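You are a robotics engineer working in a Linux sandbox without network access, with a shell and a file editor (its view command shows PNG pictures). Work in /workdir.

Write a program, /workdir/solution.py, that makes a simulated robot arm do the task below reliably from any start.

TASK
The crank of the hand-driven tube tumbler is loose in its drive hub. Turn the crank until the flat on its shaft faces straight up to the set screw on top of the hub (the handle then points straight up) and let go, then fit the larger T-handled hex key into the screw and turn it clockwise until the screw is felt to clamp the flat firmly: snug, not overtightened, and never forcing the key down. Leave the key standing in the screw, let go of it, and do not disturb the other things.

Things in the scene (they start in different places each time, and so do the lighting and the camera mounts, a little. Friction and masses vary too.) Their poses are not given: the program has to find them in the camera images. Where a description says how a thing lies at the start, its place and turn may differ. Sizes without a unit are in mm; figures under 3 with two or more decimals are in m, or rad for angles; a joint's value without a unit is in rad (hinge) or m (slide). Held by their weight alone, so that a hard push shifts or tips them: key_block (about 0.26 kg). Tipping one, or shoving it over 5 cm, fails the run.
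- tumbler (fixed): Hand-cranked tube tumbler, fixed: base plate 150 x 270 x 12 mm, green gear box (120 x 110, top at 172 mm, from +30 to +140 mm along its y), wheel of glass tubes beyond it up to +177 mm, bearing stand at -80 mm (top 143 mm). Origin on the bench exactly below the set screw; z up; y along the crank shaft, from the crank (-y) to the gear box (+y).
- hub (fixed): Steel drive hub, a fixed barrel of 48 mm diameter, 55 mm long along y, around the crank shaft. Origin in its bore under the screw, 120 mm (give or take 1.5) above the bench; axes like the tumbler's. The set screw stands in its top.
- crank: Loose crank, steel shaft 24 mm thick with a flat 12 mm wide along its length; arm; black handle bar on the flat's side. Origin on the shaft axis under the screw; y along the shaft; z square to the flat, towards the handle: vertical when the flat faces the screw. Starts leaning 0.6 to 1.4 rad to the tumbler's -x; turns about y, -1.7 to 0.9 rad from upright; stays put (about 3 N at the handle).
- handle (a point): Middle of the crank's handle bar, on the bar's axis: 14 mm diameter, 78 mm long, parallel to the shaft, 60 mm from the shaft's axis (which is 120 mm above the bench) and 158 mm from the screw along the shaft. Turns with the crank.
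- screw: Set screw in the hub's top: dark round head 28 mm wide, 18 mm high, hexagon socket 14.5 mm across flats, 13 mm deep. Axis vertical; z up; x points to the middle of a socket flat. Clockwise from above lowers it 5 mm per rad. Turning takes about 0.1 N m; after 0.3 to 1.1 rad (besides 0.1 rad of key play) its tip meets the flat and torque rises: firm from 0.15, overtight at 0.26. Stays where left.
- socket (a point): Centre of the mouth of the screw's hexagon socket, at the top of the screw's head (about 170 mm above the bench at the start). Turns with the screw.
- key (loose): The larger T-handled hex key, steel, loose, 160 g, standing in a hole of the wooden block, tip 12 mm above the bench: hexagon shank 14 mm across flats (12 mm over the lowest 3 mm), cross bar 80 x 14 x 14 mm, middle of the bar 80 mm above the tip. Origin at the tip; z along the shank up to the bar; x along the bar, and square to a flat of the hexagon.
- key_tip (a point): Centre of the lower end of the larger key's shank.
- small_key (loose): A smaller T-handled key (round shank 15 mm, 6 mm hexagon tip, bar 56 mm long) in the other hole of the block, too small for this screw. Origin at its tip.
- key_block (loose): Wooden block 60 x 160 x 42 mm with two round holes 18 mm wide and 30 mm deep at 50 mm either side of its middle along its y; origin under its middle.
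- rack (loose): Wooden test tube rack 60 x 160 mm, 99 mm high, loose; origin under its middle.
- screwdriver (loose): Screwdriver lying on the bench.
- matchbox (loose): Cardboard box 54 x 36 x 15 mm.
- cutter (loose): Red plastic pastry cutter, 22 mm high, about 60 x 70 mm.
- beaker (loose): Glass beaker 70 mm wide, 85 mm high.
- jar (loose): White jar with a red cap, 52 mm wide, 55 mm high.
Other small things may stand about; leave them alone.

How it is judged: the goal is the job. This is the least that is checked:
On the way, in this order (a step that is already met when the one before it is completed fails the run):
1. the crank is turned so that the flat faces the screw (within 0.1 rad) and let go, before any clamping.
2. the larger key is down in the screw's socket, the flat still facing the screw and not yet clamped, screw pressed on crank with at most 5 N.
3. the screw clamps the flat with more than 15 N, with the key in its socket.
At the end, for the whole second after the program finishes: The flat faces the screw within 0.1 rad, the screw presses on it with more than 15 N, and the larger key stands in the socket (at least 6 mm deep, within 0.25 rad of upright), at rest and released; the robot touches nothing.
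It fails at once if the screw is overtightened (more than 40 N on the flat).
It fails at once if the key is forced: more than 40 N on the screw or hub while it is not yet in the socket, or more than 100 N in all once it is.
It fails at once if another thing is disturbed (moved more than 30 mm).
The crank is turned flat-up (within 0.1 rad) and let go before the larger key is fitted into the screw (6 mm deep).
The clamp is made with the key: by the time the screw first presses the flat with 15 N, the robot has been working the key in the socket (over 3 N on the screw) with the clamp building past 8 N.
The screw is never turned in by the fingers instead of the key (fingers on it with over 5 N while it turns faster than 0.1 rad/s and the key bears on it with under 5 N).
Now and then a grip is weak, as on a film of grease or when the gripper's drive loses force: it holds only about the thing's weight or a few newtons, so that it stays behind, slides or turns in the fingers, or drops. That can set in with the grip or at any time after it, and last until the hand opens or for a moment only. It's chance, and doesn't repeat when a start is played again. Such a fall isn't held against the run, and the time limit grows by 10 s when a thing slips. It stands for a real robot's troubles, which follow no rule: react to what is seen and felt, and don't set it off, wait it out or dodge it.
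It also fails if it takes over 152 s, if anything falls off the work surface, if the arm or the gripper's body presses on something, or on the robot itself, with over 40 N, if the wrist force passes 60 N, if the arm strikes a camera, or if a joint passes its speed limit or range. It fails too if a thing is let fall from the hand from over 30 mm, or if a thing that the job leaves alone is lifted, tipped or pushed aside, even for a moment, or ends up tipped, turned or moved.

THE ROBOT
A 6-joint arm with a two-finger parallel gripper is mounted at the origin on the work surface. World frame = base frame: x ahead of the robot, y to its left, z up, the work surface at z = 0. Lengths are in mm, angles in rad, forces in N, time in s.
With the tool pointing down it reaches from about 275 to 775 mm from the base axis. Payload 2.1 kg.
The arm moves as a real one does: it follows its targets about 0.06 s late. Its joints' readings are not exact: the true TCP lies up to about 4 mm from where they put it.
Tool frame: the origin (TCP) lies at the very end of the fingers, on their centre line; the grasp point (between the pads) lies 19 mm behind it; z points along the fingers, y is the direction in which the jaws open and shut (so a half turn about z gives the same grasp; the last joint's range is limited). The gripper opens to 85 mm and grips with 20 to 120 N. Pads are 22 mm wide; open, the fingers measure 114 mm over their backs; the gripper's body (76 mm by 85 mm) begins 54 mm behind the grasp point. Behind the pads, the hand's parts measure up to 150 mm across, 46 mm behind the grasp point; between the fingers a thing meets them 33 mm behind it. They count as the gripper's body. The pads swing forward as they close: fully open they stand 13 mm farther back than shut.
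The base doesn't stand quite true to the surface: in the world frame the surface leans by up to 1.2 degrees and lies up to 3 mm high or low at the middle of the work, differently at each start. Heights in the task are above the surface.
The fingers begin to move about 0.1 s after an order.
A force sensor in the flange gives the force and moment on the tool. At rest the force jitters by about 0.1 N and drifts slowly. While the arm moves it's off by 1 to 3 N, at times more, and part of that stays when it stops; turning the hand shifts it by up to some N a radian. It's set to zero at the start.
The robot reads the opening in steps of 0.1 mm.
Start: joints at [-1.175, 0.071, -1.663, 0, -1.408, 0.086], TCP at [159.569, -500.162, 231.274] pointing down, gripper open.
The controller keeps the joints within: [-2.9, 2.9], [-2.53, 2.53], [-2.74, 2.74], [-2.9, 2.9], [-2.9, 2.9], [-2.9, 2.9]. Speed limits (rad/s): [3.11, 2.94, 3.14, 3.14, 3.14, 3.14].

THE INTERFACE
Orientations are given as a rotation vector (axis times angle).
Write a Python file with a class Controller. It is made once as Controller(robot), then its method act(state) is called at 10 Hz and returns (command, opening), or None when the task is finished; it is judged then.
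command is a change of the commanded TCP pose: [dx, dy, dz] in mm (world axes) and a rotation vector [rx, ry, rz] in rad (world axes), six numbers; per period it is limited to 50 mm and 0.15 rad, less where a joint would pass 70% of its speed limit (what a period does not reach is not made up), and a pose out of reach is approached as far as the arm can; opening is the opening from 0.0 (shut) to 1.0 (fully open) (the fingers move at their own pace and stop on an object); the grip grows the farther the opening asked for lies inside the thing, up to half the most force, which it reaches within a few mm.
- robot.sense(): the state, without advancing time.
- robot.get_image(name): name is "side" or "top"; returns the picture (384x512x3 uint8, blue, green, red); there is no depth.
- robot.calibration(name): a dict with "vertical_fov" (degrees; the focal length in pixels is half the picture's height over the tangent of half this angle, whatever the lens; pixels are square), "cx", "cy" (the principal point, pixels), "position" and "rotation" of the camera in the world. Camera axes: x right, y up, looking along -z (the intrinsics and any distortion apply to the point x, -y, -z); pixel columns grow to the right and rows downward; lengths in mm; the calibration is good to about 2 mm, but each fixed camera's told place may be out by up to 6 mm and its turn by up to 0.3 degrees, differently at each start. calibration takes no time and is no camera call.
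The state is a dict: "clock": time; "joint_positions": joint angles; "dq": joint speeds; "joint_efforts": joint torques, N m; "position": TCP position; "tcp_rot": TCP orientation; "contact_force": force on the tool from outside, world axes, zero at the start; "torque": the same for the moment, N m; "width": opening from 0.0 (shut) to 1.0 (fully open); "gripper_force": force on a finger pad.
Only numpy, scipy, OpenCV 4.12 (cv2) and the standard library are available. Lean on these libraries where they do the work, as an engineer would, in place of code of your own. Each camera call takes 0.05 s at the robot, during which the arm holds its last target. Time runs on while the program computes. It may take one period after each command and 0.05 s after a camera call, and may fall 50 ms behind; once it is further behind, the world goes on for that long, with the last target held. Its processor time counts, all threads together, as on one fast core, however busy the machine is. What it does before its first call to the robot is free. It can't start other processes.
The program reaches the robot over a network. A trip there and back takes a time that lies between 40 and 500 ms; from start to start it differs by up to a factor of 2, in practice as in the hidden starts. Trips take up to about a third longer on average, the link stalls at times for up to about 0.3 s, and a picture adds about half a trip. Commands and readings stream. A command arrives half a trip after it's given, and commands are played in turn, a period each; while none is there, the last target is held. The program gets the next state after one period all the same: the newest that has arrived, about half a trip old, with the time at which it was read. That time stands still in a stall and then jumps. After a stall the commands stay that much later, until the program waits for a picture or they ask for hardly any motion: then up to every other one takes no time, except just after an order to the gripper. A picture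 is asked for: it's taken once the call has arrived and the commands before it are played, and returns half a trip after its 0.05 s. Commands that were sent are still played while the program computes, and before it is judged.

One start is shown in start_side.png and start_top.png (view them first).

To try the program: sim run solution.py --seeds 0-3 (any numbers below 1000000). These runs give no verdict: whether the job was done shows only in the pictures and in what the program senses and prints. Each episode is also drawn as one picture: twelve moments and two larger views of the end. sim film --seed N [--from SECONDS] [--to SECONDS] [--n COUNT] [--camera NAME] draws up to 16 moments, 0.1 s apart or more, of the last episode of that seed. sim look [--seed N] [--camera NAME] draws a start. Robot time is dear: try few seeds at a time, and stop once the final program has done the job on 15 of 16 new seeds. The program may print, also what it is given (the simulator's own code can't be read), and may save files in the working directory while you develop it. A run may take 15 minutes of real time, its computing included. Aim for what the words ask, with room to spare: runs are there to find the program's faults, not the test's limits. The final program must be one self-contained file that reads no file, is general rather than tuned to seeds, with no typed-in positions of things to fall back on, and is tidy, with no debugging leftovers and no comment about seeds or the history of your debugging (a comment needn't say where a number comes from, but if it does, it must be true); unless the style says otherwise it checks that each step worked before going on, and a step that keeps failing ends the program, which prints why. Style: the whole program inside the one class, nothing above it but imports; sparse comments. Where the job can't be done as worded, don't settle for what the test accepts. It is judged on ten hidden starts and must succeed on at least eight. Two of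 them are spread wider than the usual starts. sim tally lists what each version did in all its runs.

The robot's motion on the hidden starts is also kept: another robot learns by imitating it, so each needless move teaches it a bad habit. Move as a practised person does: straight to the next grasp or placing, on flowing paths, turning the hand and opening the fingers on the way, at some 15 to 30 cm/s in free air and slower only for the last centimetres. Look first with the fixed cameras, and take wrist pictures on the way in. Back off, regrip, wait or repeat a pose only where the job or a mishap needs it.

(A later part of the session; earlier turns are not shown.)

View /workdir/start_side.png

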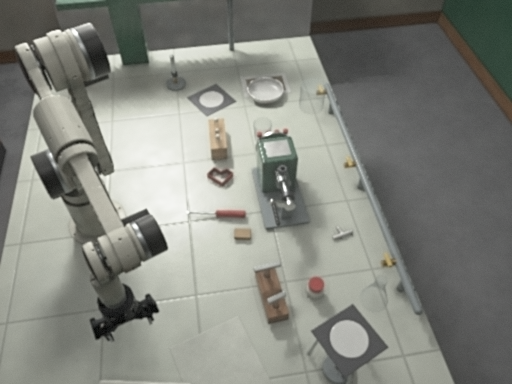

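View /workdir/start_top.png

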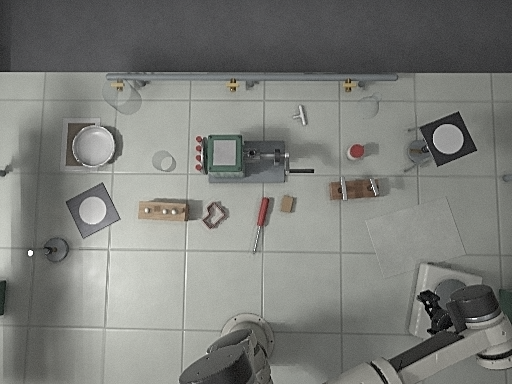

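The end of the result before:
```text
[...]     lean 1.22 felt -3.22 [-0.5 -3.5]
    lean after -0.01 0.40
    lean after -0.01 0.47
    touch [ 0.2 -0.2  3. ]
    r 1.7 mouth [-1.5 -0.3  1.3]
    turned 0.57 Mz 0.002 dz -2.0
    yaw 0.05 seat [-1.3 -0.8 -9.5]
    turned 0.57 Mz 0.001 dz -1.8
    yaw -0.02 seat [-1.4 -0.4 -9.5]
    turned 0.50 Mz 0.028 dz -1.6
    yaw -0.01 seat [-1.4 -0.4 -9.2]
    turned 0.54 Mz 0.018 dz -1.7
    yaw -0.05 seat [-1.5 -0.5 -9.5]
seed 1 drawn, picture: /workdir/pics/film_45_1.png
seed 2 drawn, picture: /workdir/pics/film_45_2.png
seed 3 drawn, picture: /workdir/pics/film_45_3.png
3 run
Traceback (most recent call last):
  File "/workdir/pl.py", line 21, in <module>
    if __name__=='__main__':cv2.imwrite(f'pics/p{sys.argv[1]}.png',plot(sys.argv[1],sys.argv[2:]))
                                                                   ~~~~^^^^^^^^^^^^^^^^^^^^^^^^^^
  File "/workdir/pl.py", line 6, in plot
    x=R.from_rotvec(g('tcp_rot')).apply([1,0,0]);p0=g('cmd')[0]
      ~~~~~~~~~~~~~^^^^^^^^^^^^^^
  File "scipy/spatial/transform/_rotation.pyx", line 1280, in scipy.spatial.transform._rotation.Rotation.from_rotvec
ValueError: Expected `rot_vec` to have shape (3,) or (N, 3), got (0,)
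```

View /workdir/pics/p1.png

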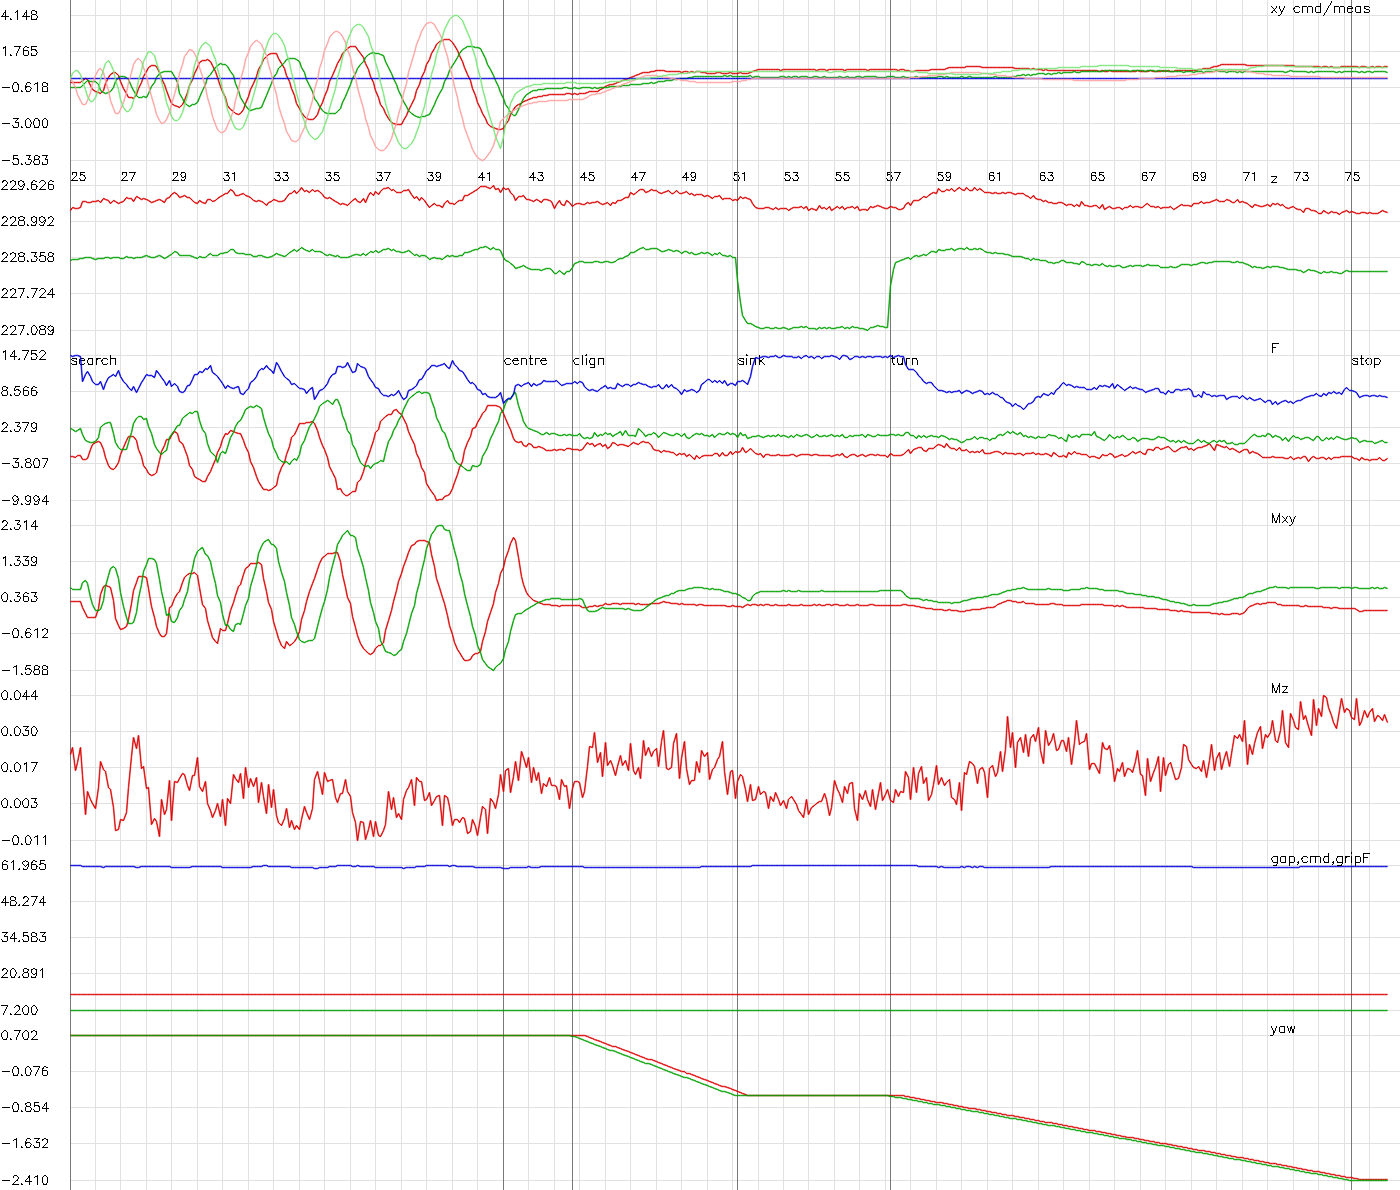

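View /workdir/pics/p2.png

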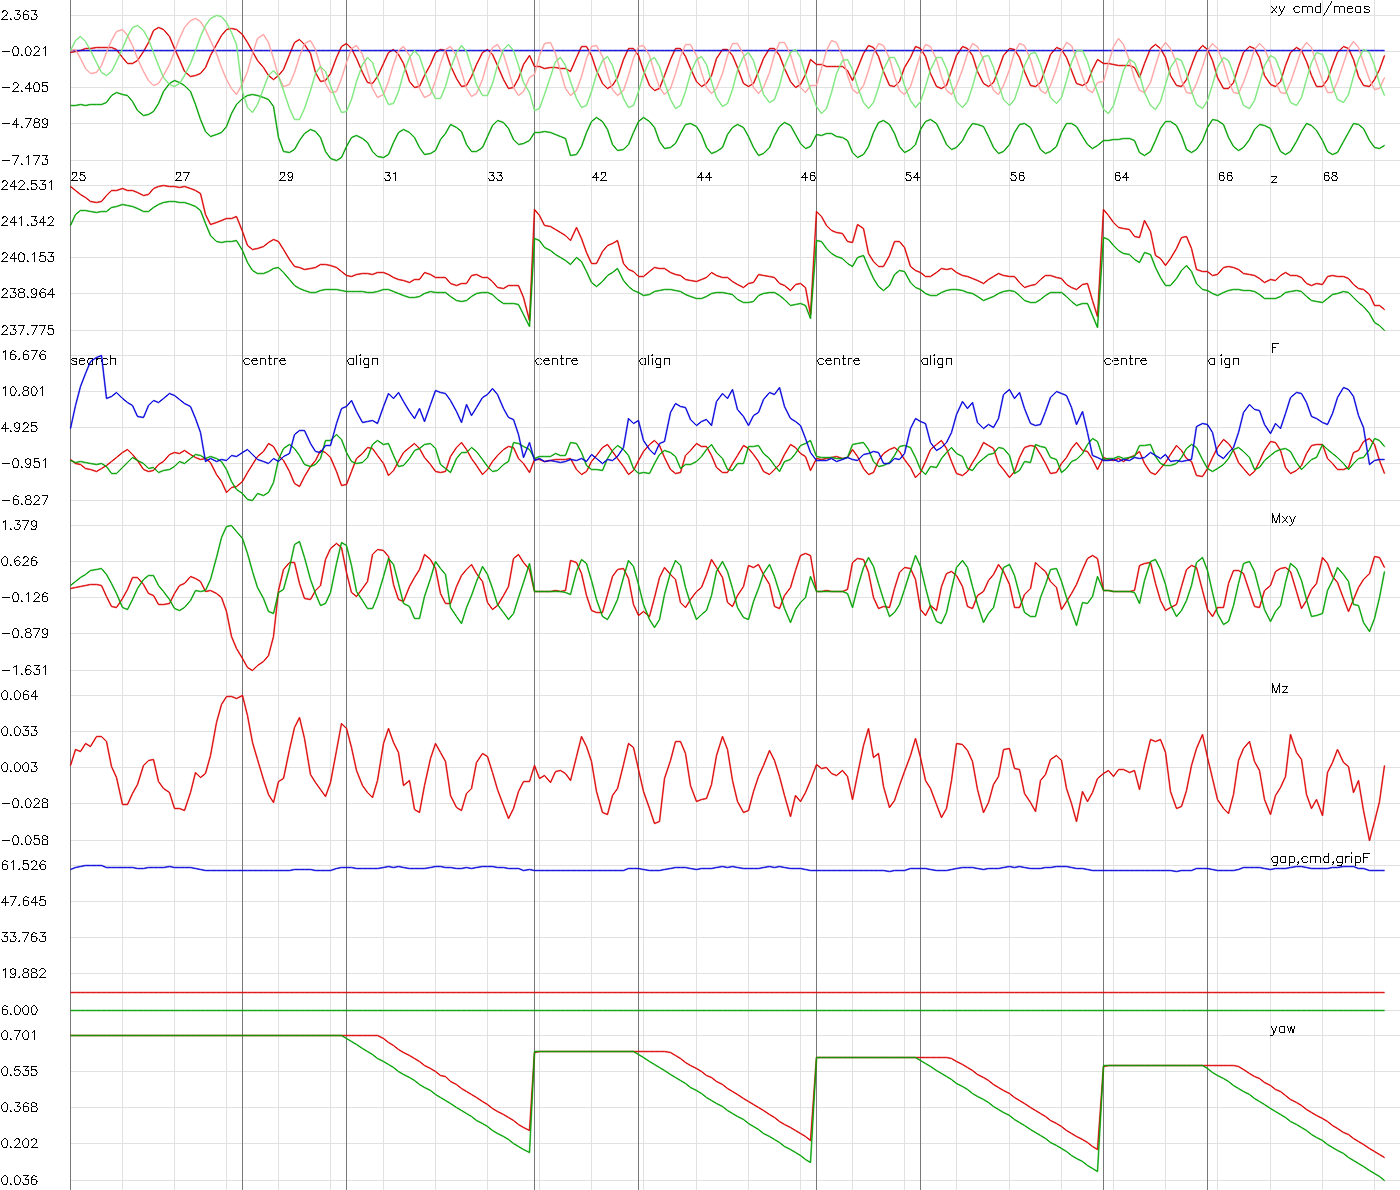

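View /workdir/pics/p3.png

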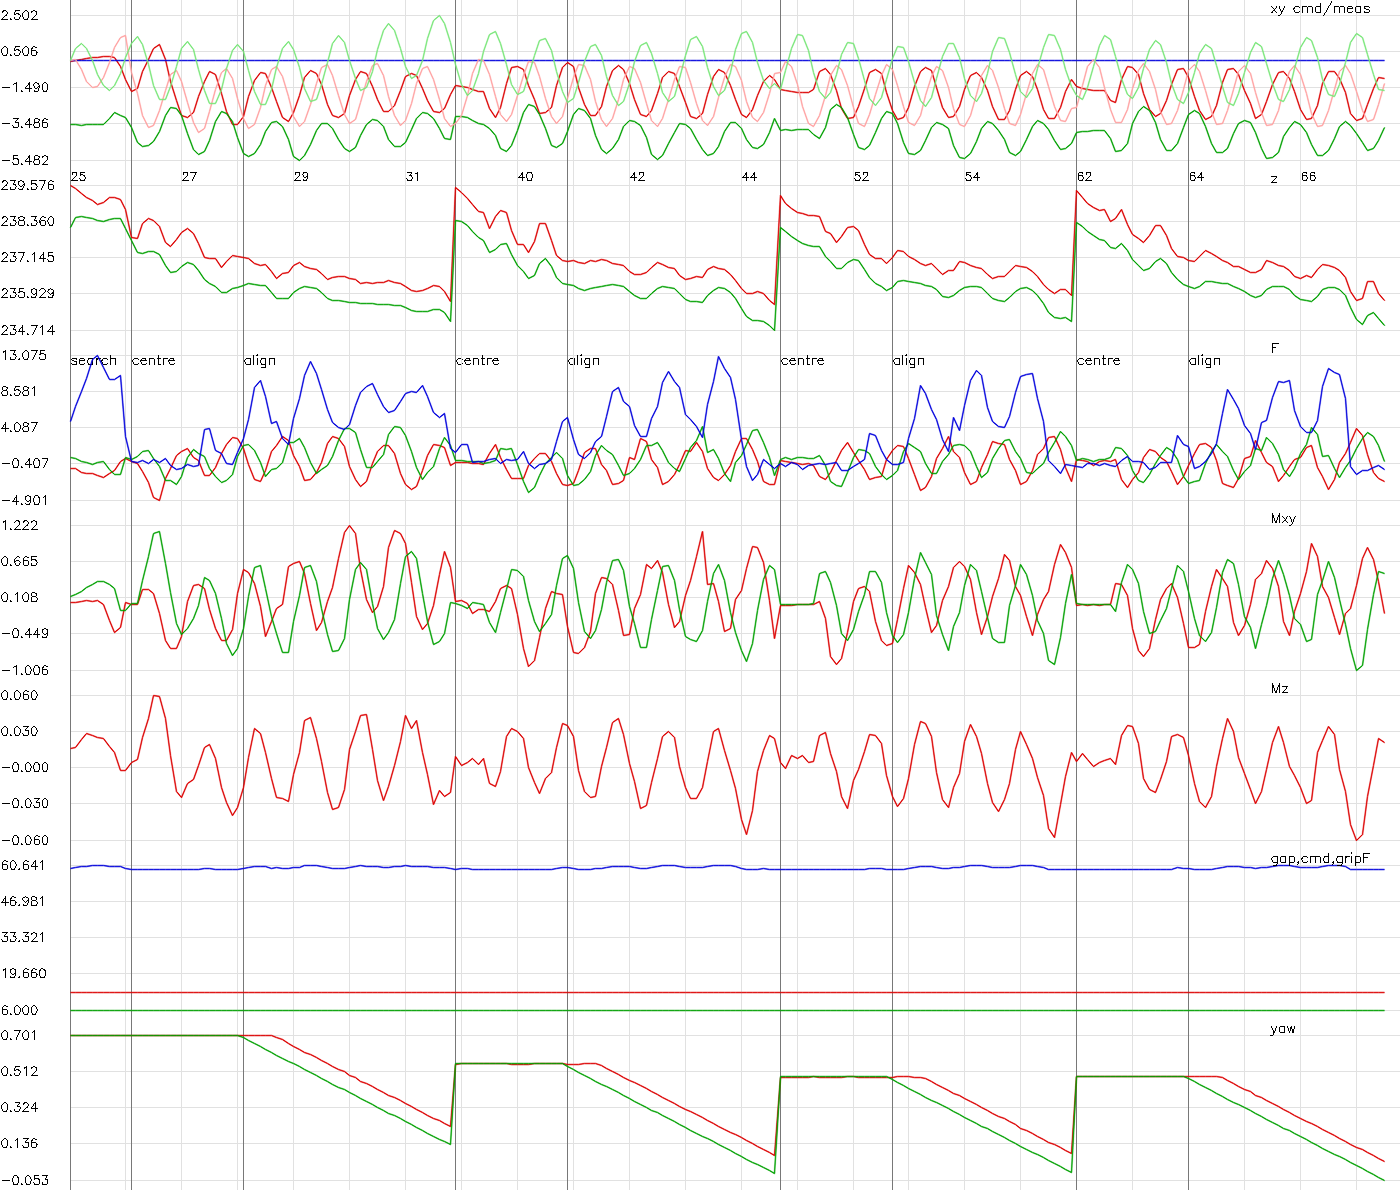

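```bash
cd /workdir; python3 pl.py 1 kclose carry; cp data/r1.pkl data/rdrop1.pkl; python3 pl.py 2 sink turn stop open; python3 pl.py 3 close crank
```

View /workdir/pics/film_45_1.png

View /workdir/pics/p1.png

View /workdir/pics/p2.png

View /workdir/pics/p3.png

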